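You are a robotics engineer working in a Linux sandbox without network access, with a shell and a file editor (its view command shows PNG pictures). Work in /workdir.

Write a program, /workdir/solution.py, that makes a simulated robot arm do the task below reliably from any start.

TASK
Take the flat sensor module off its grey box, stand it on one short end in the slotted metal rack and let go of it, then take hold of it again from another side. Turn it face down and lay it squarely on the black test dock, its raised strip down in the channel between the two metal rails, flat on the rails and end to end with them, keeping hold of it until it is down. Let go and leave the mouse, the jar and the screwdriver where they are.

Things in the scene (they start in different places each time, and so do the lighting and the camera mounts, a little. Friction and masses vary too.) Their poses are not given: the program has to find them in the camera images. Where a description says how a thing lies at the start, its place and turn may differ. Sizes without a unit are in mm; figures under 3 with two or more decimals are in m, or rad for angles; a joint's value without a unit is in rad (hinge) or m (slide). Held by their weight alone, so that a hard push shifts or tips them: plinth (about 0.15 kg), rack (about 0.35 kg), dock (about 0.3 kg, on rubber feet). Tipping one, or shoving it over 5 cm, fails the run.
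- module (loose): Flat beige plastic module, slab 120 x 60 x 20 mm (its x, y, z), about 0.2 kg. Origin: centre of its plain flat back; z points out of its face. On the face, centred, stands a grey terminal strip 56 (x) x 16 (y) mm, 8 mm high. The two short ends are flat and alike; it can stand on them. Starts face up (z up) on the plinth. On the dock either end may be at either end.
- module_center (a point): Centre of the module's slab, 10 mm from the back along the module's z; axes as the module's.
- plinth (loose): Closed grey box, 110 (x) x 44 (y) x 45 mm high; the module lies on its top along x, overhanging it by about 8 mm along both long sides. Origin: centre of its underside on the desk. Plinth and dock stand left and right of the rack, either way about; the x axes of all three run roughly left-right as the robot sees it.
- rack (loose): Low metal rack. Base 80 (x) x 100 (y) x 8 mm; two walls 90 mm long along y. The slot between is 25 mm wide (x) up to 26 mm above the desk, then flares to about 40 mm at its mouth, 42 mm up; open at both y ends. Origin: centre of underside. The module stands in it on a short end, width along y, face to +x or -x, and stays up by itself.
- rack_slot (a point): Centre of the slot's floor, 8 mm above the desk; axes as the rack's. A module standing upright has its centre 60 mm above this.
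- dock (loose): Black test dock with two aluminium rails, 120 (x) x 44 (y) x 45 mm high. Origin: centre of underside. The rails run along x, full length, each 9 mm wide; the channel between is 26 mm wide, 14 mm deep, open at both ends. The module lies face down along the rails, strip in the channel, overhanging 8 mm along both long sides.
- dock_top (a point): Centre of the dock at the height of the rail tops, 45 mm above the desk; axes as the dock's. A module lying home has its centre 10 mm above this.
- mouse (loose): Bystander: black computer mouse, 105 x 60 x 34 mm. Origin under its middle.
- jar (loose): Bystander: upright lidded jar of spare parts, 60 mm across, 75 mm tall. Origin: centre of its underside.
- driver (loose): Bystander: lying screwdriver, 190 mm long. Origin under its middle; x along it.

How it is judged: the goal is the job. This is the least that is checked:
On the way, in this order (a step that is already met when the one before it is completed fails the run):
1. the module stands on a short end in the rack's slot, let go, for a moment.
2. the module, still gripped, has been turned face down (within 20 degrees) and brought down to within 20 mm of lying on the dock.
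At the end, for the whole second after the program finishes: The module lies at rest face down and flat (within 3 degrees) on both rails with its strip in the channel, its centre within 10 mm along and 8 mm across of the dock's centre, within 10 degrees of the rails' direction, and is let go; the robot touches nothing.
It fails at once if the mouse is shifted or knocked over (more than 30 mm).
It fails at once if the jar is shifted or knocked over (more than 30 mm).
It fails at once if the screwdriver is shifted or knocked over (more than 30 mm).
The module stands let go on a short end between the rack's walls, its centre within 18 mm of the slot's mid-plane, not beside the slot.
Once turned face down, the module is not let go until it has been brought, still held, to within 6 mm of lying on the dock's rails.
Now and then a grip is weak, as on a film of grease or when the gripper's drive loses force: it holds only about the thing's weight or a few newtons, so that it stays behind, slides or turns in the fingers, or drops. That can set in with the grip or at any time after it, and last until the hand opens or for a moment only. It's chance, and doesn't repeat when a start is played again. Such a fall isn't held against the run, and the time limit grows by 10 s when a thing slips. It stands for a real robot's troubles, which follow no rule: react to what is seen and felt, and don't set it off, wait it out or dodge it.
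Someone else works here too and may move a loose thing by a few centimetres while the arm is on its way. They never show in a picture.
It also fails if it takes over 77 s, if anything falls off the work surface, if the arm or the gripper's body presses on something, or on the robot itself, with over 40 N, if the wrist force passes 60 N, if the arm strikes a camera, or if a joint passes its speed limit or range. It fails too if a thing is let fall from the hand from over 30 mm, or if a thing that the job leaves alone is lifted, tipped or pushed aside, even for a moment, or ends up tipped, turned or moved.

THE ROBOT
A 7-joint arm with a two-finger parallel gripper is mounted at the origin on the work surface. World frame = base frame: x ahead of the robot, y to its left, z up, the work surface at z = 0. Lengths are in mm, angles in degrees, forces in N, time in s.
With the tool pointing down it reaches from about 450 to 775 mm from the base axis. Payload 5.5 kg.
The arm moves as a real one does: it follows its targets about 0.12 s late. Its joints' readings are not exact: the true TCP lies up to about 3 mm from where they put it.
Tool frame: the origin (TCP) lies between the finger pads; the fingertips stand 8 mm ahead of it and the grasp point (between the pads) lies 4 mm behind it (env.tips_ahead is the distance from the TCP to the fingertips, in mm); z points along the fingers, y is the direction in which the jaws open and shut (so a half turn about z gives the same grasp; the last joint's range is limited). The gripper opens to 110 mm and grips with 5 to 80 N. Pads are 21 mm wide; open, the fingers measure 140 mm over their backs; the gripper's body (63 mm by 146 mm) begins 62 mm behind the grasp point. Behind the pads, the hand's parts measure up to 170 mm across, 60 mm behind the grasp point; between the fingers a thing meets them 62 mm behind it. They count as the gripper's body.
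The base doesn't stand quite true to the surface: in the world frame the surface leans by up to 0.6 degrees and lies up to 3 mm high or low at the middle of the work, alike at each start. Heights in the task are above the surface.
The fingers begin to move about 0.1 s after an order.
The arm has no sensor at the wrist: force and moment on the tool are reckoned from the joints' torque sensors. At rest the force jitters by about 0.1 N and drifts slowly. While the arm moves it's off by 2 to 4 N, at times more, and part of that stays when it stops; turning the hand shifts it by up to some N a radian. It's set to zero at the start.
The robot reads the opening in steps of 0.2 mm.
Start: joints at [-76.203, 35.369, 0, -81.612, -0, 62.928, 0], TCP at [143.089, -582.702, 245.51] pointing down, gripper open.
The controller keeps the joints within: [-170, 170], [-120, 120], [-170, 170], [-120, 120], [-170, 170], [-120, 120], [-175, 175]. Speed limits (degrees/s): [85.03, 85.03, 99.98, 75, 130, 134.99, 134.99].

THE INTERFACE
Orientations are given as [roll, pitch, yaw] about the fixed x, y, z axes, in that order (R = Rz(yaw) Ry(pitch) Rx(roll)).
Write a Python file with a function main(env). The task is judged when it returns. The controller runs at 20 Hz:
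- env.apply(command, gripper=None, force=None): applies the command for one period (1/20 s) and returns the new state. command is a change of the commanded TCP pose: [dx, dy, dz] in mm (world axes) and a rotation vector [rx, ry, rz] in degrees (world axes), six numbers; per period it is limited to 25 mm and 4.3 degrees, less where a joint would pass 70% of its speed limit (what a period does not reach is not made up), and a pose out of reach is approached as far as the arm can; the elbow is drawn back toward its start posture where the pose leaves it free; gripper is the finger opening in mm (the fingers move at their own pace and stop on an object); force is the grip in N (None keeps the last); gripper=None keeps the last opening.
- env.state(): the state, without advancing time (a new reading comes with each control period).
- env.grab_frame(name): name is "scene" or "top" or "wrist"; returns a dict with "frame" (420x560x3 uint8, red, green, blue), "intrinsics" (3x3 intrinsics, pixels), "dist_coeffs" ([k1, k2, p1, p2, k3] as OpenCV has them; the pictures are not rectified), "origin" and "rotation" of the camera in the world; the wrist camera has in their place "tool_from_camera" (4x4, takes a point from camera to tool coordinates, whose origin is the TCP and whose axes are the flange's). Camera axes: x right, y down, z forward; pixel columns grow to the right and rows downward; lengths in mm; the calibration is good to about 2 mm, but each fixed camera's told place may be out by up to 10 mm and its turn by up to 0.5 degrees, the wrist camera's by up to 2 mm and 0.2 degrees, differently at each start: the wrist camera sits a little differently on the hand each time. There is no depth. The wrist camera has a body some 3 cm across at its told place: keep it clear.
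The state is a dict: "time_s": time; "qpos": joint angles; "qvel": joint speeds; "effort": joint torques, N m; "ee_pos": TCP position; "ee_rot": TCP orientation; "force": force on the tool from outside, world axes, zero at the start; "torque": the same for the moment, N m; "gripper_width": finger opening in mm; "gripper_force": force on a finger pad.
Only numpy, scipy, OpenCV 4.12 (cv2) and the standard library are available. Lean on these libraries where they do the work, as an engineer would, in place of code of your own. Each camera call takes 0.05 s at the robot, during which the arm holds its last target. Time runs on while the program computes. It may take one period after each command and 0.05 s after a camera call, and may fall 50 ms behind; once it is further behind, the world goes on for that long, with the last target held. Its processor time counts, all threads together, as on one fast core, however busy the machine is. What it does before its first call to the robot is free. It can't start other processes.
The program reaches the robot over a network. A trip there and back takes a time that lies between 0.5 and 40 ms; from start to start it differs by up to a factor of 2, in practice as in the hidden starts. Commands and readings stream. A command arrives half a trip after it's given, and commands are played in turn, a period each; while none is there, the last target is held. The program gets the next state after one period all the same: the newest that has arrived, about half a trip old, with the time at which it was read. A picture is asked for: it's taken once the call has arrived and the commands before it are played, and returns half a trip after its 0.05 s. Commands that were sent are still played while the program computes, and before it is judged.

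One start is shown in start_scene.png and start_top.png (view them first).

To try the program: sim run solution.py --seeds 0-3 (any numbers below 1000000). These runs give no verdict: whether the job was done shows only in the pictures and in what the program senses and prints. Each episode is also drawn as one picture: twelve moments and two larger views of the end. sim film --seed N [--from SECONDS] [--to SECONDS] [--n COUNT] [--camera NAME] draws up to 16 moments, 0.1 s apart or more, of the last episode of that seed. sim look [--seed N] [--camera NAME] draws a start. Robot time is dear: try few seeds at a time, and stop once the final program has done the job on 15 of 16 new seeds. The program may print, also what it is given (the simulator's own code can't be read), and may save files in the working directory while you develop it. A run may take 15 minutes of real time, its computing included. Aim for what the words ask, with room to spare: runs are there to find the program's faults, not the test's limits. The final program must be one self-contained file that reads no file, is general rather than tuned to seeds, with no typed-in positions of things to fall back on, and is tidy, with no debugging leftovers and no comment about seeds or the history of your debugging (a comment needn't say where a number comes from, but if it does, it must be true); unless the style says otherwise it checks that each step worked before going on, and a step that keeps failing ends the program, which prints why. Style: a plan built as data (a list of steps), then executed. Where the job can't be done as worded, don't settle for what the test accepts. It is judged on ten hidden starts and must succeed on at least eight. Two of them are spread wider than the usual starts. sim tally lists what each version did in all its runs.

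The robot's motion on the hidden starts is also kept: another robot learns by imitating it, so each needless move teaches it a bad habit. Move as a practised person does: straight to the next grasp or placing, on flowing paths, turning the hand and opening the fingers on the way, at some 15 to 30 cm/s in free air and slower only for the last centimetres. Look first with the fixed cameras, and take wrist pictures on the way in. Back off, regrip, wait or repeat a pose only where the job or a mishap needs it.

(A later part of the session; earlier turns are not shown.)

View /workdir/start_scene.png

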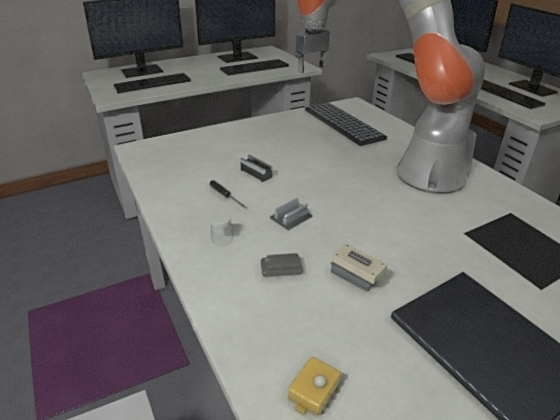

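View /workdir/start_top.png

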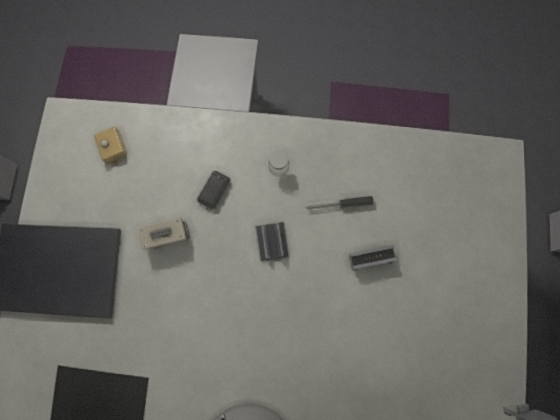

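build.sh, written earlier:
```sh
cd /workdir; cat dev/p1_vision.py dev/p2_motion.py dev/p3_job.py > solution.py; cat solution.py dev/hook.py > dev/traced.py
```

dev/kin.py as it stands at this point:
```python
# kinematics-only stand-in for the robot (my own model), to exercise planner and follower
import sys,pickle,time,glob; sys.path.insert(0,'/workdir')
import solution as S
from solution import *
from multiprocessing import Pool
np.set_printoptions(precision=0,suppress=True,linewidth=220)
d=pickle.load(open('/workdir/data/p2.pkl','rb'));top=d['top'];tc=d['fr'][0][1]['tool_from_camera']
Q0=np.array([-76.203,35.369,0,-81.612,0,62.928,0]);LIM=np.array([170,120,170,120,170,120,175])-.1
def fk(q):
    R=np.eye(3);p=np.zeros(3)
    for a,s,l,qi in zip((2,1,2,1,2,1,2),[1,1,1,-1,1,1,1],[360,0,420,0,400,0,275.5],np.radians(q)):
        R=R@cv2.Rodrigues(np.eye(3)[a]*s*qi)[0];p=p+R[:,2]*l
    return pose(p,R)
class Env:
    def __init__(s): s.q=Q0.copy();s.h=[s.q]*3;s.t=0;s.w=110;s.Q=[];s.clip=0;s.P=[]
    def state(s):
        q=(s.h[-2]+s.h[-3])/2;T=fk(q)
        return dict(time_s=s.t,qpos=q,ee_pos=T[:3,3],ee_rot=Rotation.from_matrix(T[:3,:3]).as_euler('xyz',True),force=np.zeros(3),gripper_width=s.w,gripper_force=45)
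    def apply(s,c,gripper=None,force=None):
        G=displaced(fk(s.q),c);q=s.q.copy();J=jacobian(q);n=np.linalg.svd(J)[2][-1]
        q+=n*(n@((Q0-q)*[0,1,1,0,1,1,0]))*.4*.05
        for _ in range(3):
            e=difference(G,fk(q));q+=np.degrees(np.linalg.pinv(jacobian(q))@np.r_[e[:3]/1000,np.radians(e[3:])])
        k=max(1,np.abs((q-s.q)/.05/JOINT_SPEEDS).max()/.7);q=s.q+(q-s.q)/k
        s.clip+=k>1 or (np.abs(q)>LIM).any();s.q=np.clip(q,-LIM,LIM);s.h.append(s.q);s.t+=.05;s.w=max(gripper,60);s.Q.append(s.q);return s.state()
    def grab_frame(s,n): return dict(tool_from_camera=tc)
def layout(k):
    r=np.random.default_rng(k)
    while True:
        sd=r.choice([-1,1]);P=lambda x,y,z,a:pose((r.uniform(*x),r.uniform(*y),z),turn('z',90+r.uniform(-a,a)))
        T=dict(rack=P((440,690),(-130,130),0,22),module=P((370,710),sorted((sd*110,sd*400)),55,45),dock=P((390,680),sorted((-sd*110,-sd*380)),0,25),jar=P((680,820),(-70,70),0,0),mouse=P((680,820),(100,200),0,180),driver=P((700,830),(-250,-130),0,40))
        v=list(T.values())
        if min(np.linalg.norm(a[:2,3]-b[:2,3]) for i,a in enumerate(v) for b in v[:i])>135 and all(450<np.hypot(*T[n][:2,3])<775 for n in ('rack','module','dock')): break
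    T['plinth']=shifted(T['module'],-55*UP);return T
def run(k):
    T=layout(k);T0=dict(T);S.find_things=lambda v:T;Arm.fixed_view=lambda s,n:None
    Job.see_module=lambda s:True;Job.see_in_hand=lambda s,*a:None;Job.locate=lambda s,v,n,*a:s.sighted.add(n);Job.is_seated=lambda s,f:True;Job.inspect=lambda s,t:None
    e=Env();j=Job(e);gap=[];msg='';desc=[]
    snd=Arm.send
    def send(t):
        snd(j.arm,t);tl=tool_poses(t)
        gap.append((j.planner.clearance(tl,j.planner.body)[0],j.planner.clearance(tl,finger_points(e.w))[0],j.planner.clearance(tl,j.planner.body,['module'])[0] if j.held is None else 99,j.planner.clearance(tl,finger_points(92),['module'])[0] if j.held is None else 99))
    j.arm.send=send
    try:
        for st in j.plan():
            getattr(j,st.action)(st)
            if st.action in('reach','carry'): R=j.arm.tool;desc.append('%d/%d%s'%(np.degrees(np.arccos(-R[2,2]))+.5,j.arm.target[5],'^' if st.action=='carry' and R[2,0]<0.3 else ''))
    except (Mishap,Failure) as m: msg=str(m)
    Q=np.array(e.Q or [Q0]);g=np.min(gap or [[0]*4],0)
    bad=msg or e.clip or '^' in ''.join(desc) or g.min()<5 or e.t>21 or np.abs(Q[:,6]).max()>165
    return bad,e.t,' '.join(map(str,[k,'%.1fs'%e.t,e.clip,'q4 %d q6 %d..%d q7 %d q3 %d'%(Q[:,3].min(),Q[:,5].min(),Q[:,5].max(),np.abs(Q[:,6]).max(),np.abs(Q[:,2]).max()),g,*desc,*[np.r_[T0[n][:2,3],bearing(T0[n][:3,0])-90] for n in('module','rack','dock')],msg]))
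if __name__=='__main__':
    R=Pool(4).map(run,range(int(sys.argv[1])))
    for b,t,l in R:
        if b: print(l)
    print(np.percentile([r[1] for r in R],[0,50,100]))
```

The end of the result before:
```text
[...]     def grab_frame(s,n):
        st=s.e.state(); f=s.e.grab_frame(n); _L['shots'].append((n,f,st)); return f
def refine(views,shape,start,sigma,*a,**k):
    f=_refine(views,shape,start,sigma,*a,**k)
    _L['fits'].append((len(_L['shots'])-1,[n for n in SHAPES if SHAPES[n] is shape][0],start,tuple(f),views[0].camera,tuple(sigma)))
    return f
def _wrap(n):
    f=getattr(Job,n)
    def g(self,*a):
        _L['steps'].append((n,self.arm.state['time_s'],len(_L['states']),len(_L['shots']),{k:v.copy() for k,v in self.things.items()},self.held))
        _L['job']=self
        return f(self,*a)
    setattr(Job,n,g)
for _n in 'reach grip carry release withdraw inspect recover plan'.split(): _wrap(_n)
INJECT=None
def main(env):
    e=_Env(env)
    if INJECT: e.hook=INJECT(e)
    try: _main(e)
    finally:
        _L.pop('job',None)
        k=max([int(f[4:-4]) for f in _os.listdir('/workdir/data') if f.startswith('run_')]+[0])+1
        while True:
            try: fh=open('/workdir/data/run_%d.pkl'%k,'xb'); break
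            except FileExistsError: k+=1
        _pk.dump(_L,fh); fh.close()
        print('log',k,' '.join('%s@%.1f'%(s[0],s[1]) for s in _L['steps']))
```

```bash
cd /workdir && sh dev/build.sh && sed -e 's/^def run(k):/RR=np.load("\/workdir\/data\/R.npy")\ndef layout(k):\n    T={n:pose((*RR[k,i,:2],55*(n=="module")),turn("z",RR[k,i,2])) for i,n in enumerate(("mouse","driver","jar","module","rack","dock"))};T["plinth"]=shifted(T["module"],-55*UP);return T\ndef run(k):/' -e 's/g.min()<5/g.min()<9/' dev/kin.py > dev/kin2.py && OMP_NUM_THREADS=1 python3 dev/kin2.py 168
```

```text
0 16.9s 0 q4 -114 q6 39..100 q7 147 q3 33 [19.  8.  9. 16.] 50/68 40/102 50/102 40/98 [539. 185. -21.] [560.   0.  12.] [ 650. -122.    9.] 
1 17.4s 0 q4 -115 q6 -8..79 q7 129 q3 44 [31.  8. 17. 16.] 40/130 50/264 50/264 40/266 [ 564. -229.   41.] [510. -45.  -5.] [407. 279.  -3.] 
2 18.0s 0 q4 -115 q6 36..95 q7 145 q3 34 [31.  8. 17. 16.] 40/76 50/91 50/91 40/76 [555. 267. -13.] [541.  88.   2.] [ 552. -222.  -13.] 
3 15.5s 0 q4 -114 q6 17..68 q7 129 q3 36 [31.  8. 17. 16.] 40/78 50/85 50/85 40/72 [ 414. -241.  -11.] [579.  15.  -5.] [588. 242. -17.] 
4 17.4s 0 q4 -105 q6 29..62 q7 127 q3 47 [29.  8.  9. 16.] 50/252 40/260 50/260 40/249 [697. 227. -17.] [539. -44.  -9.] [ 552. -346.  -20.] 
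5 16.7s 0 q4 -102 q6 39..96 q7 135 q3 36 [31.  8. 17. 16.] 40/266 50/266 50/266 40/250 [ 403. -289.   -4.] [567. -73.  -3.] [566. 209. -20.] 
6 18.9s 9 q4 -119 q6 20..91 q7 145 q3 51 [21.  4.  9.  6.] 30/64 60/70 40/70 50/81 [620. 221. -26.] [434.  36. -19.] [ 640. -151.   -9.] 
7 15.9s 0 q4 -110 q6 27..76 q7 139 q3 39 [31.  8. 17. 16.] 40/63 50/73 50/73 40/94 [ 506. -312.  -26.] [500.  67. -16.] [663. 287.   5.] 
8 18.1s 0 q4 -111 q6 34..94 q7 135 q3 37 [31.  8. 17. 16.] 40/78 50/76 50/76 40/81 [631. 193. -11.] [549.  46. -14.] [ 534. -303.   -9.] 
9 15.4s 0 q4 -102 q6 37..71 q7 127 q3 26 [29.  8.  9. 16.] 50/78 40/73 50/73 40/107 [ 611. -293.  -12.] [ 603. -107.  -17.] [491. 197.  18.] 
10 16.9s 0 q4 -115 q6 42..98 q7 158 q3 31 [26.  8. 17. 16.] 40/47 50/89 50/89 40/100 [545. 159. -42.] [565.   3.  -1.] [ 613. -208.   10.] 
11 17.8s 0 q4 -115 q6 28..82 q7 153 q3 33 [21.  8.  9. 16.] 40/66 50/90 40/90 50/69 [480. 151. -23.] [446. -86.   1.] [ 415. -338.  -20.] 
12 16.8s 0 q4 -105 q6 25..93 q7 130 q3 40 [29.  8.  9. 16.] 50/89 40/74 50/74 40/252 [ 553. -387.   -1.] [ 545. -114.  -16.] [421. 314. -17.] 
13 15.3s 0 q4 -113 q6 10..74 q7 124 q3 49 [14.  8.  9. 16.] 50/81 40/74 40/74 50/68 [ 486. -335.   -8.] [649. -40. -15.] [530. 165. -21.] 
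14 15.5s 0 q4 -112 q6 29..73 q7 132 q3 31 [18.  8.  9. 16.] 50/88 40/92 50/92 40/95 [ 507. -177.   -2.] [655.  74.   2.] [509. 170.   6.] 
15 17.6s 0 q4 -112 q6 38..98 q7 160 q3 30 [31.  8. 17. 16.] 40/53 50/89 50/89 40/81 [512. 228. -37.] [579.  -7.  -1.] [ 472. -363.   -9.] 
16 16.6s 0 q4 -93 q6 35..90 q7 139 q3 38 [14.  8.  9. 16.] 50/281 40/250 40/250 50/276 [ 421. -163.   11.] [677.  54. -20.] [509. 136.   6.] 
17 18.6s 0 q4 -115 q6 33..95 q7 135 q3 36 [31.  8. 17. 16.] 40/84 50/73 50/73 40/91 [614. 256.  -5.] [531. -30. -17.] [ 432. -246.    2.] 
18 15.5s 0 q4 -99 q6 34..75 q7 120 q3 39 [29.  4.  9. 16.] 50/78 40/100 50/100 40/89 [ 669. -301.  -11.] [ 574. -121.   11.] [625. 153.  -0.] 
19 15.5s 0 q4 -110 q6 28..72 q7 130 q3 31 [29.  8.  9. 16.] 50/81 40/85 50/85 40/89 [ 562. -222.   -8.] [590.  50.  -5.] [495. 199.  -0.] 
20 16.3s 0 q4 -115 q6 12..64 q7 130 q3 38 [18.  8. 17. 16.] 40/110 50/81 50/81 40/107 [ 564. -236.   20.] [560. -47.  -9.] [441. 318.  18.] 
21 18.0s 0 q4 -115 q6 -5..66 q7 138 q3 45 [31.  8. 17. 16.] 40/234 50/286 50/286 40/253 [553. 237. -35.] [477.  20.  17.] [ 405. -280.  -16.] 
22 16.4s 0 q4 -115 q6 1..66 q7 128 q3 44 [31.  8. 17. 16.] 40/118 50/100 50/100 40/71 [ 548. -234.   28.] [505.   6.  10.] [585. 256. -19.] 
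23 17.0s 0 q4 -114 q6 42..86 q7 151 q3 34 [31.  8. 17. 16.] 40/66 50/72 50/72 40/75 [508. 173. -24.] [620. -28. -17.] [ 464. -117.  -14.] 
24 15.7s 0 q4 -112 q6 15..72 q7 129 q3 39 [22.  8. 17. 16.] 40/73 50/101 50/101 40/70 [ 472. -224.  -16.] [508. -60.  12.] [586. 221. -20.] 
25 16.3s 0 q4 -113 q6 47..97 q7 150 q3 28 [17.  8. 18. 16.] 40/52 50/83 50/83 40/101 [570. 100. -38.] [634. -97.  -6.] [ 550. -258.   12.] 
26 18.5s 0 q4 -116 q6 27..73 q7 139 q3 39 [31.  8. 17. 16.] 30/291 60/282 50/282 40/254 [586. 307.  22.] [463. -99.  13.] [ 480. -226.  -16.] 
27 15.6s 0 q4 -102 q6 22..86 q7 117 q3 34 [31.  8. 17. 16.] 40/60 50/99 50/99 40/74 [ 663. -311.  -30.] [653. -76.   9.] [567. 171. -15.] 
28 16.9s 0 q4 -112 q6 43..91 q7 154 q3 33 [38.  8. 18. 16.] 40/59 50/98 60/98 30/105 [509. 165. -30.] [668. -32.   9.] [ 488. -368.   16.] 
29 16.7s 0 q4 -114 q6 32..80 q7 153 q3 28 [12.  8.  9. 16.] 50/85 40/106 50/106 40/84 [452. 129.  -5.] [620.  84.  17.] [ 513. -236.   -5.] 
30 18.3s 0 q4 -117 q6 29..71 q7 150 q3 35 [31.  8. 17. 16.] 30/79 60/281 50/281 40/252 [440. 205. -10.] [ 452. -102.   12.] [ 568. -190.  -17.] 
31 15.8s 0 q4 -114 q6 12..75 q7 123 q3 41 [31.  8. 17. 16.] 40/91 50/102 50/102 40/81 [ 445. -311.    2.] [538. -58.  12.] [583. 263.  -8.] 
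32 16.4s 0 q4 -109 q6 18..62 q7 126 q3 44 [29.  8.  9. 16.] 50/106 40/92 50/92 40/96 [ 599. -207.   16.] [545. -66.   3.] [579. 307.   6.] 
33 15.5s 0 q4 -115 q6 25..80 q7 127 q3 36 [14.  6.  9. 16.] 50/93 40/74 40/74 50/88 [ 549. -235.    4.] [653.  22. -16.] [597. 307.  -2.] 
34 17.9s 0 q4 -115 q6 35..76 q7 145 q3 30 [31.  8. 17. 16.] 40/98 50/96 50/96 40/103 [431. 240.   9.] [524.  25.   7.] [ 398. -203.   13.] 
35 17.5s 0 q4 -108 q6 34..83 q7 150 q3 33 [31.  8. 17. 16.] 30/297 60/285 50/285 40/285 [ 375. -261.   27.] [580. -81.  16.] [524. 255.  15.] 
36 18.6s 0 q4 -110 q6 34..93 q7 143 q3 31 [31.  8. 17. 16.] 30/69 60/92 50/92 40/102 [606. 231. -21.] [466. -21.   2.] [ 462. -314.   13.] 
37 15.6s 0 q4 -114 q6 9..67 q7 129 q3 43 [31.  8. 17. 16.] 40/92 50/81 50/81 40/72 [ 437. -335.    3.] [573. -22.  -8.] [597. 248. -18.] 
38 18.2s 0 q4 -113 q6 30..87 q7 135 q3 33 [30.  8. 18. 16.] 40/116 50/95 60/95 30/87 [457. 232.  26.] [638. -62.   5.] [ 583. -342.   -3.] 
39 17.7s 0 q4 -97 q6 26..78 q7 138 q3 36 [31.  8. 17. 16.] 40/278 50/78 50/78 40/77 [ 420. -218.    9.] [564.  81. -11.] [628. 290. -12.] 
40 15.5s 0 q4 -112 q6 19..71 q7 131 q3 43 [21.  8.  9. 16.] 50/49 40/91 40/91 50/80 [ 479. -312.  -41.] [482. -21.   1.] [483. 196.  -9.] 
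41 18.0s 0 q4 -113 q6 30..84 q7 139 q3 28 [29.  8.  9. 16.] 50/103 40/82 50/82 40/92 [492. 287.  14.] [532. -44.  -7.] [ 620. -180.    2.] 
42 17.6s 0 q4 -113 q6 37..90 q7 143 q3 32 [31.  8. 17. 16.] 40/73 50/91 50/91 40/98 [569. 194. -17.] [526. -48.   2.] [ 471. -269.    8.] 
43 18.0s 0 q4 -111 q6 36..94 q7 141 q3 29 [29.  8.  9. 16.] 50/83 40/80 50/80 40/78 [542. 228.  -6.] [526.  12. -10.] [ 486. -277.  -12.] 
44 16.9s 0 q4 -114 q6 36..76 q7 150 q3 34 [31.  8. 17. 16.] 40/92 50/105 50/105 40/83 [460. 183.   3.] [624. 121.  15.] [ 595. -203.   -7.] 
45 18.3s 0 q4 -115 q6 34..94 q7 153 q3 42 [31.  8. 17. 16.] 40/92 50/93 50/93 40/89 [442. 250.   2.] [494. 116.   4.] [ 552. -322.   -0.] 
46 17.5s 0 q4 -114 q6 16..72 q7 133 q3 51 [29.  8.  9. 16.] 50/254 40/279 50/279 40/280 [592. 253. -15.] [543. -57.   9.] [ 575. -363.   10.] 
47 17.9s 0 q4 -113 q6 19..99 q7 115 q3 50 [16.  8.  9. 16.] 50/256 40/272 40/272 50/104 [601. 255. -14.] [608. 111.   2.] [ 468. -251.   14.] 
48 17.2s 0 q4 -111 q6 19..62 q7 128 q3 50 [29.  8.  9. 16.] 50/252 40/266 50/266 40/267 [625. 218. -17.] [544. -24.  -4.] [ 444. -280.   -2.] 
49 17.7s 0 q4 -115 q6 29..75 q7 152 q3 41 [31.  8. 17. 16.] 40/82 50/79 50/79 40/88 [443. 173.  -7.] [464.  22. -10.] [ 507. -122.   -1.] 
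50 17.8s 0 q4 -113 q6 36..94 q7 135 q3 28 [29.  8.  9. 16.] 50/81 40/82 50/82 40/90 [608. 159.  -8.] [515.   9.  -8.] [ 513. -300.    1.] 
51 15.3s 0 q4 -115 q6 40..87 q7 146 q3 31 [13.  8.  9. 16.] 50/68 40/75 50/75 40/96 [ 428. -205.  -21.] [654.  28. -14.] [511. 143.   7.] 
52 15.7s 0 q4 -114 q6 2..71 q7 132 q3 45 [21.  8. 17. 16.] 40/74 50/75 50/75 40/69 [ 479. -181.  -15.] [571. -42. -15.] [523. 296. -21.] 
53 15.6s 0 q4 -113 q6 -2..70 q7 122 q3 39 [27.  8. 17. 16.] 40/118 50/93 50/93 40/97 [ 548. -337.   29.] [622.  -4.   3.] [516. 274.   7.] 
54 17.2s 0 q4 -110 q6 31..81 q7 125 q3 39 [31.  8. 17. 16.] 40/242 50/256 50/256 40/253 [ 402. -369.  -27.] [515.   3. -13.] [443. 209. -16.] 
55 15.4s 0 q4 -110 q6 41..86 q7 131 q3 33 [41.  2. 39. 16.] 40/67 50/71 50/71 40/105 [ 487. -217.  -23.] [630.  -1. -18.] [509. 268.  15.] 
56 17.5s 0 q4 -111 q6 32..93 q7 126 q3 35 [29.  8.  9. 16.] 50/90 40/102 50/102 40/84 [666. 109.   0.] [560. -25.  13.] [ 602. -311.   -5.] 
57 18.0s 0 q4 -115 q6 26..85 q7 147 q3 42 [31.  8. 17. 16.] 40/92 50/104 50/104 40/98 [480. 275.   2.] [ 557. -131.   14.] [ 441. -196.    8.] 
58 17.8s 0 q4 -108 q6 34..99 q7 133 q3 35 [29.  8.  9. 16.] 50/272 40/274 50/274 40/244 [ 609. -224.    2.] [483.  -1.   4.] [481. 288. -26.] 
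59 15.4s 0 q4 -114 q6 33..79 q7 132 q3 33 [21.  8. 17. 16.] 40/81 50/80 50/80 40/112 [ 446. -172.   -9.] [620.  54.  -9.] [492. 201.  23.] 
60 15.9s 0 q4 -114 q6 3..72 q7 132 q3 44 [31.  8. 17. 16.] 40/105 50/89 50/89 40/107 [ 490. -307.   16.] [549. 127.  -0.] [649. 240.  17.] 
61 16.0s 0 q4 -111 q6 32..62 q7 135 q3 30 [27.  8. 17. 16.] 40/78 50/91 50/91 40/106 [ 451. -196.  -11.] [466.  23.   1.] [507. 305.  16.] 
62 16.2s 0 q4 -113 q6 27..72 q7 140 q3 40 [20.  3. 18. 16.] 40/94 50/79 50/79 40/104 [ 638. -181.    4.] [470.  84. -10.] [638. 168.  14.] 
63 15.8s 0 q4 -115 q6 24..79 q7 137 q3 40 [31.  8. 17. 16.] 40/91 50/78 50/78 40/80 [ 510. -233.    1.] [539. 109. -12.] [595. 293. -10.] 
64 16.2s 0 q4 -114 q6 18..62 q7 136 q3 34 [36.  3. 18. 16.] 40/102 50/96 50/96 40/94 [ 546. -247.   13.] [463.  97.   7.] [640. 158.   5.] 
65 16.3s 0 q4 -90 q6 34..98 q7 126 q3 39 [14.  8.  9. 16.] 50/244 40/282 40/282 50/248 [ 687. -235.  -26.] [609. -15.  12.] [534. 148. -22.] 
66 15.6s 0 q4 -113 q6 17..84 q7 127 q3 45 [16.  8.  9. 16.] 50/96 40/76 40/76 50/85 [ 601. -218.    6.] [663.  81. -14.] [495. 280.  -5.] 
67 15.9s 0 q4 -115 q6 23..62 q7 134 q3 41 [21.  8.  9. 16.] 50/94 40/99 40/99 50/81 [ 559. -201.    4.] [479. -52.   9.] [466. 157.  -8.] 
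68 17.2s 0 q4 -116 q6 27..62 q7 143 q3 44 [21.  8.  9. 16.] 40/258 50/278 40/278 50/263 [600. 186. -12.] [439. -36.   8.] [ 539. -265.   -6.] 
69 17.6s 0 q4 -115 q6 30..84 q7 140 q3 28 [29.  8.  9. 16.] 50/101 40/104 50/104 40/85 [536. 249.  12.] [577.  90.  14.] [ 456. -244.   -4.] 
70 18.3s 0 q4 -113 q6 26..78 q7 143 q3 35 [31.  8. 17. 16.] 40/99 50/76 50/76 40/67 [453. 307.   9.] [549. -89. -13.] [ 592. -313.  -22.] 
71 17.9s 0 q4 -113 q6 31..82 q7 119 q3 47 [24.  8. 17. 16.] 40/290 50/262 50/262 40/256 [420. 301.  21.] [608.  91.  -8.] [ 595. -388.  -13.] 
72 15.7s 0 q4 -111 q6 7..71 q7 133 q3 31 [29.  8.  9. 16.] 50/65 40/91 60/91 30/66 [ 545. -176.  -24.] [573.  24.   1.] [514. 285. -24.] 
73 16.1s 0 q4 -114 q6 -12..91 q7 114 q3 40 [14.  8.  9. 16.] 40/142 50/266 40/266 50/254 [ 601. -228.   52.] [636.  38.  -4.] [441. 201. -16.] 
74 17.7s 0 q4 -102 q6 36..95 q7 143 q3 35 [31.  8. 17. 16.] 40/303 50/272 50/272 40/277 [ 520. -128.   34.] [513.  79.   3.] [591. 340.   8.] 
75 17.7s 0 q4 -111 q6 26..63 q7 121 q3 47 [18.  8.  9. 16.] 50/279 40/252 40/252 50/287 [550. 263.   9.] [473. -30. -17.] [ 671. -174.   18.] 
76 17.9s 0 q4 -112 q6 34..82 q7 137 q3 32 [29.  8.  9. 16.] 50/92 40/82 50/82 40/106 [555. 186.   3.] [ 482. -111.   -8.] [ 391. -242.   17.] 
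77 16.0s 0 q4 -109 q6 8..73 q7 137 q3 42 [29.  8.  9. 16.] 50/94 40/74 50/74 40/70 [ 559. -334.    5.] [516.  33. -15.] [554. 275. -20.] 
78 15.5s 0 q4 -115 q6 22..72 q7 131 q3 34 [27.  8.  9. 16.] 50/99 40/96 50/96 40/81 [ 586. -194.    9.] [645. -57.   6.] [563. 271.  -9.] 
79 16.1s 0 q4 -114 q6 24..75 q7 141 q3 43 [31.  8. 17. 16.] 40/83 50/70 50/70 40/78 [ 519. -191.   -6.] [497.  37. -19.] [612. 297. -11.] 
80 16.2s 0 q4 -113 q6 4..62 q7 136 q3 42 [31.  8. 17. 16.] 40/105 50/91 50/91 40/98 [ 505. -348.   15.] [453.  68.   1.] [658. 217.   8.] 
81 15.6s 0 q4 -111 q6 27..62 q7 127 q3 33 [26.  2. 15. 16.] 40/83 50/86 40/86 50/73 [ 476. -307.   -6.] [461. -71.  -3.] [637. 137. -16.] 
82 16.0s 0 q4 -114 q6 23..62 q7 129 q3 39 [21.  8.  9. 16.] 40/91 50/99 40/99 50/78 [ 468. -221.    2.] [462.  74.   9.] [603. 280. -11.] 
83 17.3s 0 q4 -112 q6 2..70 q7 135 q3 45 [31.  8. 17. 16.] 40/227 50/275 50/275 40/265 [600.  97. -42.] [512. -82.   6.] [ 557. -403.   -4.] 
84 17.2s 0 q4 -115 q6 35..80 q7 134 q3 25 [14.  5.  9. 16.] 50/103 40/85 40/85 50/79 [569. 232.  13.] [728.  20.  -5.] [ 460. -191.  -11.] 
85 17.6s 1 q4 -114 q6 23..78 q7 127 q3 39 [31.  8. 17. 16.] 40/264 50/254 50/254 40/275 [ 494. -228.   -5.] [539.  -3. -15.] [400. 314.   6.] 
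86 16.8s 0 q4 -114 q6 38..81 q7 137 q3 29 [14.  8.  9. 16.] 50/96 40/84 40/84 50/75 [587. 106.   6.] [618. -36.  -5.] [ 377. -309.  -15.] 
87 15.3s 0 q4 -108 q6 28..69 q7 133 q3 32 [31.  8. 17. 16.] 40/65 50/72 50/72 40/88 [ 452. -269.  -24.] [546. -56. -17.] [491. 177.  -2.] 
88 15.8s 0 q4 -109 q6 11..64 q7 127 q3 40 [29.  8.  9. 16.] 50/77 40/91 50/91 40/80 [ 509. -290.  -12.] [ 538. -103.    1.] [509. 332. -10.] 
89 16.2s 0 q4 -114 q6 24..81 q7 132 q3 36 [31.  8. 17. 16.] 40/84 50/100 50/100 40/93 [ 425. -134.   -6.] [591. -88.  11.] [453. 245.   3.] 
90 17.9s 0 q4 -115 q6 0..68 q7 137 q3 45 [31.  8. 17. 16.] 40/244 50/269 50/269 40/283 [529. 256. -25.] [ 459. -103.   -0.] [ 623. -290.   14.] 
91 18.3s 0 q4 -114 q6 29..93 q7 129 q3 42 [31.  8. 17. 16.] 40/90 50/102 50/102 40/104 [636. 232.   1.] [497. -74.  13.] [ 596. -183.   15.] 
92 16.9s 0 q4 -115 q6 25..84 q7 130 q3 37 [31.  8. 17. 16.] 40/247 50/269 50/269 40/249 [ 347. -312.  -22.] [597.  63.  -0.] [478. 184. -21.] 
93 16.1s 0 q4 -110 q6 26..79 q7 140 q3 41 [36.  3. 18. 16.] 40/93 50/75 50/75 40/84 [ 593. -324.    4.] [501. 105. -14.] [645. 137.  -5.] 
94 15.6s 0 q4 -104 q6 28..72 q7 123 q3 32 [29.  8.  9. 16.] 50/66 40/99 50/99 40/101 [ 569. -301.  -24.] [614. -51.   9.] [445. 304.  12.] 
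95 15.6s 0 q4 -111 q6 35..66 q7 123 q3 29 [14.  8.  9. 16.] 40/77 50/79 40/79 50/97 [ 481. -264.  -13.] [ 628. -116.  -10.] [667. 332.   8.] 
96 15.5s 0 q4 -107 q6 30..66 q7 132 q3 31 [31.  8. 17. 16.] 40/63 50/81 50/81 40/94 [ 427. -311.  -27.] [543.  -2.  -8.] [528. 317.   4.] 
97 17.8s 0 q4 -115 q6 33..74 q7 133 q3 34 [29.  8.  9. 16.] 50/116 40/86 50/86 40/71 [588. 228.  27.] [607.  69.  -4.] [ 452. -274.  -19.] 
98 16.9s 0 q4 -106 q6 31..80 q7 129 q3 37 [21.  8.  9. 16.] 50/243 40/263 50/263 40/253 [ 411. -389.  -27.] [559. -20.  -7.] [469. 175. -16.] 
99 17.7s 0 q4 -103 q6 32..98 q7 144 q3 42 [27.  8. 17. 16.] 40/283 50/261 50/261 40/268 [ 433. -287.   14.] [532. 107.  -9.] [559. 328.  -1.] 
100 17.1s 0 q4 -113 q6 -3..69 q7 126 q3 54 [13.  7.  9. 16.] 50/242 40/274 50/274 40/286 [569. 276. -27.] [621.   5.   4.] [ 663. -204.   16.] 
101 15.7s 0 q4 -115 q6 24..62 q7 125 q3 31 [18.  8.  9. 16.] 40/89 50/87 40/87 50/82 [ 476. -264.   -1.] [466. -92.  -3.] [587. 123.  -8.] 
102 17.4s 0 q4 -111 q6 37..90 q7 155 q3 34 [36.  8. 18. 16.] 40/66 50/99 60/99 30/92 [436. 160. -23.] [541.  19.  10.] [ 617. -303.    3.] 
103 15.2s 0 q4 -110 q6 36..62 q7 120 q3 32 [14.  8.  9. 16.] 50/80 40/87 40/87 50/95 [ 610. -333.   -9.] [605. -54.  -3.] [438. 155.   5.] 
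104 17.4s 0 q4 -114 q6 15..84 q7 123 q3 50 [21.  8.  9. 16.] 50/250 40/276 40/276 50/264 [625. 267. -19.] [ 676. -128.    7.] [ 448. -253.   -6.] 
105 19.1s 0 q4 -115 q6 28..97 q7 139 q3 35 [29.  8.  9. 16.] 50/94 40/75 50/75 40/87 [568. 301.   4.] [493.  29. -14.] [ 444. -273.   -2.] 
106 16.7s 0 q4 -116 q6 4..67 q7 148 q3 45 [23.  8. 17. 16.] 40/116 50/106 50/106 40/77 [ 535. -183.   26.] [445.   3.  16.] [667. 143. -12.] 
107 17.7s 0 q4 -115 q6 2..77 q7 138 q3 43 [19.  8.  9. 16.] 50/123 40/252 50/252 40/288 [524. 266.  34.] [635. -92. -18.] [ 514. -347.   18.] 
108 17.6s 0 q4 -115 q6 31..99 q7 156 q3 33 [21.  8.  9. 16.] 40/68 50/82 40/82 50/100 [474. 184. -21.] [449. -61.  -8.] [ 569. -197.   11.] 
109 15.1s 0 q4 -105 q6 42..78 q7 128 q3 29 [13.  8.  9. 16.] 40/61 50/92 40/92 50/87 [ 472. -269.  -28.] [691. -28.   2.] [662. 234.  -3.] 
110 15.8s 0 q4 -114 q6 31..80 q7 137 q3 40 [31.  8. 17. 16.] 40/77 50/73 50/73 40/96 [ 441. -265.  -13.] [550.  64. -17.] [625. 333.   6.] 
111 16.9s 0 q4 -115 q6 37..94 q7 154 q3 32 [31.  8. 17. 16.] 40/71 50/74 50/74 40/107 [412. 125. -18.] [573. -88. -16.] [ 451. -307.   17.] 
112 16.9s 0 q4 -111 q6 23..79 q7 117 q3 50 [14.  8.  9. 16.] 50/259 40/283 40/283 50/258 [595. 246. -11.] [708.  68.  14.] [ 427. -201.  -12.] 
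113 17.8s 0 q4 -109 q6 33..62 q7 130 q3 48 [29.  8.  9. 16.] 50/267 40/257 50/257 40/250 [622. 301.  -3.] [481. -60. -13.] [ 507. -305.  -19.] 
114 15.9s 0 q4 -111 q6 15..62 q7 134 q3 42 [29.  8.  9. 16.] 50/87 40/89 50/89 40/87 [ 498. -361.   -2.] [491.  12.  -1.] [462. 288.  -2.] 
115 17.1s 0 q4 -109 q6 35..82 q7 139 q3 34 [18.  8. 17. 16.] 40/265 50/267 50/267 40/265 [ 376. -354.   -5.] [534.   6.  -2.] [581. 164.  -5.] 
116 18.4s 0 q4 -115 q6 27..90 q7 138 q3 36 [29.  8.  9. 16.] 50/97 40/105 50/105 40/91 [543. 280.   7.] [500.  17.  15.] [ 461. -270.    2.] 
117 17.8s 0 q4 -113 q6 30..95 q7 116 q3 45 [20.  8. 17. 16.] 40/283 50/252 50/252 40/266 [436. 144.  14.] [617. 116. -17.] [ 570. -390.   -4.] 
118 15.2s 0 q4 -107 q6 20..74 q7 112 q3 42 [14.  8.  9. 16.] 50/101 40/95 40/95 50/107 [ 626. -324.   12.] [625. -96.   6.] [578. 151.  17.] 
119 17.3s 0 q4 -111 q6 5..66 q7 123 q3 52 [12.  8.  9. 16.] 50/244 40/257 50/257 40/249 [611. 271. -25.] [ 608. -142.  -12.] [ 570. -390.  -21.] 
120 17.5s 0 q4 -115 q6 35..79 q7 148 q3 32 [18.  8. 17. 16.] 40/85 50/83 50/83 40/83 [451. 126.  -4.] [ 491. -113.   -6.] [ 469. -298.   -6.] 
121 18.7s 0 q4 -115 q6 30..92 q7 150 q3 32 [31.  8. 17. 16.] 40/92 50/105 50/105 40/85 [409. 301.   3.] [483.  93.  16.] [ 624. -276.   -4.] 
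122 16.6s 0 q4 -112 q6 41..100 q7 147 q3 25 [22.  8.  9. 16.] 50/64 40/93 50/93 40/72 [544. 160. -25.] [678.  58.   4.] [ 601. -297.  -17.] 
123 15.5s 0 q4 -110 q6 30..70 q7 129 q3 31 [12.  5.  9. 16.] 50/76 40/99 50/99 40/79 [ 570. -183.  -14.] [670.  81.   9.] [558. 116. -11.] 
124 17.9s 0 q4 -86 q6 36..104 q7 147 q3 33 [13.  8.  9. 16.] 50/304 40/284 50/284 40/92 [ 524. -167.   34.] [ 640. -117.   15.] [638. 280.   2.] 
125 19.0s 0 q4 -114 q6 26..88 q7 141 q3 47 [12.  8. 17. 16.] 30/83 60/80 50/80 40/104 [652. 240.  -7.] [464. 103. -10.] [ 453. -149.   15.] 
126 17.4s 0 q4 -115 q6 30..81 q7 141 q3 37 [29.  8.  9. 16.] 50/102 40/75 50/75 40/106 [529. 217.  12.] [589.  41. -15.] [ 427. -214.   17.] 
127 18.1s 0 q4 -115 q6 35..96 q7 138 q3 33 [29.  8.  9. 16.] 50/95 40/103 50/103 40/99 [543. 308.   5.] [532.  28.  13.] [ 477. -150.   10.] 
128 15.3s 0 q4 -104 q6 34..71 q7 122 q3 34 [29.  8.  9. 16.] 50/80 40/99 50/99 40/102 [ 587. -315.   -9.] [591. -61.  10.] [579. 174.  12.] 
129 16.9s 0 q4 -117 q6 1..62 q7 149 q3 47 [21.  4.  9. -8.] 30/130 60/74 40/74 50/83 [ 529. -172.   40.] [426.  41. -16.] [612. 313.  -6.] 
130 15.8s 0 q4 -115 q6 27..68 q7 129 q3 36 [18.  8. 17. 16.] 40/87 50/94 50/94 40/88 [ 468. -260.   -3.] [494. -86.   5.] [596. 235.  -2.] 
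131 17.2s 0 q4 -112 q6 33..88 q7 134 q3 35 [29.  8.  9. 16.] 50/81 40/95 50/95 40/90 [607. 112.  -8.] [543. -81.   5.] [ 402. -202.    0.] 
132 16.0s 0 q4 -111 q6 17..66 q7 135 q3 46 [29.  8.  9. 16.] 50/95 40/80 50/80 40/108 [ 536. -348.    6.] [505.  19.  -9.] [445. 268.  18.] 
133 18.9s 0 q4 -106 q6 33..75 q7 131 q3 47 [29.  8.  9. 16.] 50/261 40/71 50/71 40/96 [663. 259.  -9.] [512. -54. -19.] [ 436. -208.    6.] 
134 16.2s 0 q4 -114 q6 26..76 q7 138 q3 39 [26.  8. 17. 16.] 40/91 50/73 50/73 40/95 [ 464. -164.    1.] [528.  43. -17.] [483. 289.   5.] 
135 18.0s 0 q4 -114 q6 27..78 q7 148 q3 40 [31.  8. 17. 16.] 40/97 50/76 50/76 40/90 [469. 253.   7.] [547. -71. -13.] [ 389. -254.    0.] 
136 16.6s 0 q4 -111 q6 40..90 q7 142 q3 34 [25.  8. 17. 16.] 40/85 50/76 50/76 40/77 [514. 186.  -5.] [675.  42. -13.] [ 648. -177.  -13.] 
137 17.7s 0 q4 -115 q6 28..80 q7 139 q3 37 [31.  8. 17. 16.] 40/105 50/99 50/99 40/83 [472.  96.  16.] [ 556. -101.    9.] [ 436. -326.   -7.] 
138 17.7s 0 q4 -113 q6 40..87 q7 132 q3 32 [18.  8. 17. 16.] 40/85 50/79 50/79 40/76 [622. 196.  -5.] [552. -36. -11.] [ 538. -229.  -14.] 
139 16.8s 0 q4 -109 q6 42..88 q7 134 q3 29 [14.  8.  9. 16.] 40/77 50/74 40/74 50/75 [623. 147. -12.] [ 650. -110.  -16.] [ 474. -335.  -14.] 
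140 17.4s 0 q4 -115 q6 18..66 q7 123 q3 50 [29.  8.  9. 16.] 50/258 40/252 50/252 40/257 [596. 304. -12.] [584. -92. -17.] [ 434. -259.  -13.] 
141 15.0s 0 q4 -96 q6 33..78 q7 121 q3 36 [14.  8.  9. 16.] 50/55 40/73 40/73 50/79 [ 583. -354.  -35.] [689. -90. -16.] [574. 149. -10.] 
142 15.3s 0 q4 -111 q6 27..65 q7 127 q3 34 [29.  8.  9. 16.] 50/90 40/79 50/79 40/79 [ 562. -278.    1.] [587. -78. -10.] [601. 135. -11.] 
143 18.4s 0 q4 -115 q6 31..91 q7 138 q3 34 [29.  8.  9. 16.] 50/91 40/82 50/82 40/74 [597. 212.   2.] [481.  39.  -7.] [ 631. -280.  -16.] 
144 15.6s 0 q4 -109 q6 33..62 q7 127 q3 31 [21.  8.  9. 16.] 50/57 40/77 40/77 50/102 [ 492. -388.  -33.] [ 455. -133.  -12.] [495. 299.  12.] 
145 18.6s 0 q4 -112 q6 34..88 q7 128 q3 29 [31.  8. 17. 16.] 40/100 50/78 50/78 40/97 [615. 315.  11.] [ 559. -117.  -11.] [ 432. -297.    7.] 
146 17.7s 0 q4 -113 q6 3..62 q7 125 q3 52 [21.  8.  9. 16.] 40/281 50/262 40/262 50/285 [497. 223.  11.] [452. -28.  -8.] [ 539. -361.   15.] 
147 15.9s 0 q4 -107 q6 23..82 q7 140 q3 34 [29.  8.  9. 16.] 50/66 40/71 50/71 40/96 [ 624. -353.  -24.] [532.  89. -18.] [460. 227.   7.] 
148 17.9s 0 q4 -114 q6 28..93 q7 130 q3 37 [21.  8.  9. 16.] 50/264 40/285 40/285 50/256 [ 595. -226.   -6.] [442.  85.  15.] [416. 245. -13.] 
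149 17.9s 0 q4 -115 q6 38..86 q7 148 q3 36 [28.  8. 17. 16.] 40/101 50/102 50/102 40/107 [423. 288.  11.] [607. -92.  13.] [ 478. -224.   17.] 
150 18.7s 0 q4 -115 q6 25..92 q7 137 q3 34 [31.  8. 17. 16.] 40/85 50/101 50/101 40/71 [589. 262.  -4.] [496.  20.  12.] [ 569. -313.  -18.] 
151 15.4s 0 q4 -110 q6 6..71 q7 121 q3 38 [31.  8. 17. 16.] 40/114 50/89 50/89 40/102 [ 584. -311.   24.] [653. -24.  -0.] [545. 142.  12.] 
152 17.3s 1 q4 -108 q6 28..80 q7 132 q3 37 [31.  8. 17. 16.] 40/257 50/279 50/279 40/264 [ 444. -257.  -12.] [558. -66.   9.] [423. 264.  -5.] 
153 17.3s 0 q4 -113 q6 28..63 q7 118 q3 48 [21.  8.  9. 16.] 50/254 40/253 40/253 50/270 [661. 191. -16.] [470.  -1. -16.] [ 466. -201.    1.] 
154 18.4s 0 q4 -113 q6 31..93 q7 144 q3 32 [31.  8. 17. 16.] 40/84 50/102 50/102 40/105 [509. 265.  -5.] [445.  71.  13.] [ 578. -203.   16.] 
155 18.5s 0 q4 -118 q6 25..88 q7 153 q3 53 [21.  8.  9. 16.] 30/90 60/73 40/73 50/102 [432. 272.   0.] [437.   9. -16.] [ 477. -178.   12.] 
156 15.7s 0 q4 -115 q6 34..63 q7 137 q3 35 [18.  8. 17. 16.] 40/70 50/76 50/76 40/99 [ 421. -219.  -20.] [491. -44. -14.] [570. 241.   9.] 
157 15.7s 0 q4 -115 q6 24..65 q7 125 q3 36 [29.  8.  9. 16.] 50/94 40/92 50/92 40/104 [ 545. -246.    4.] [548. -99.   3.] [516. 150.  14.] 
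158 16.0s 0 q4 -113 q6 22..63 q7 132 q3 36 [24.  8.  9. 16.] 50/104 40/86 50/86 40/105 [ 637. -199.   14.] [518.  -6.  -3.] [604. 196.  16.] 
159 15.8s 0 q4 -118 q6 38..69 q7 147 q3 38 [21.  8.  9. 16.] 40/56 50/70 40/70 50/98 [ 563. -272.  -33.] [411. -76. -19.] [496. 226.   9.] 
160 16.5s 0 q4 -115 q6 7..79 q7 137 q3 38 [34.  8. 18. 16.] 40/120 50/79 60/79 30/67 [ 617. -180.   30.] [535.  42. -11.] [508. 271. -23.] 
161 15.8s 0 q4 -112 q6 14..65 q7 129 q3 32 [14.  8.  9. 16.] 50/74 40/103 60/103 30/78 [ 541. -292.  -15.] [593.  81.  14.] [483. 228. -11.] 
162 15.6s 0 q4 -115 q6 13..68 q7 125 q3 47 [19.  8.  9. 16.] 50/94 40/74 40/74 50/74 [ 569. -215.    5.] [ 633. -104.  -16.] [541. 232. -15.] 
163 17.0s 0 q4 -114 q6 34..72 q7 135 q3 31 [31.  8. 17. 16.] 40/99 50/87 50/87 40/73 [521. 122.   9.] [650.  22.  -2.] [ 486. -278.  -17.] 
164 17.0s 0 q4 -114 q6 34..87 q7 156 q3 40 [31.  8. 17. 16.] 40/59 50/71 50/71 40/69 [483. 172. -31.] [604.  57. -19.] [ 600. -266.  -21.] 
165 17.7s 0 q4 -113 q6 37..95 q7 139 q3 32 [29.  8.  9. 16.] 50/107 40/93 50/93 40/106 [548. 234.  18.] [565. -99.   3.] [ 478. -303.   16.] 
166 15.5s 0 q4 -104 q6 16..67 q7 128 q3 37 [29.  8.  9. 16.] 50/67 40/85 50/85 40/72 [ 598. -321.  -23.] [544. -92.  -4.] [568. 212. -18.] 
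167 17.6s 0 q4 -115 q6 42..89 q7 155 q3 34 [23.  8. 18. 16.] 40/75 50/91 60/91 30/101 [447. 292. -14.] [573. -72.   1.] [ 626. -216.   11.] 
[15. 17. 19.]
```

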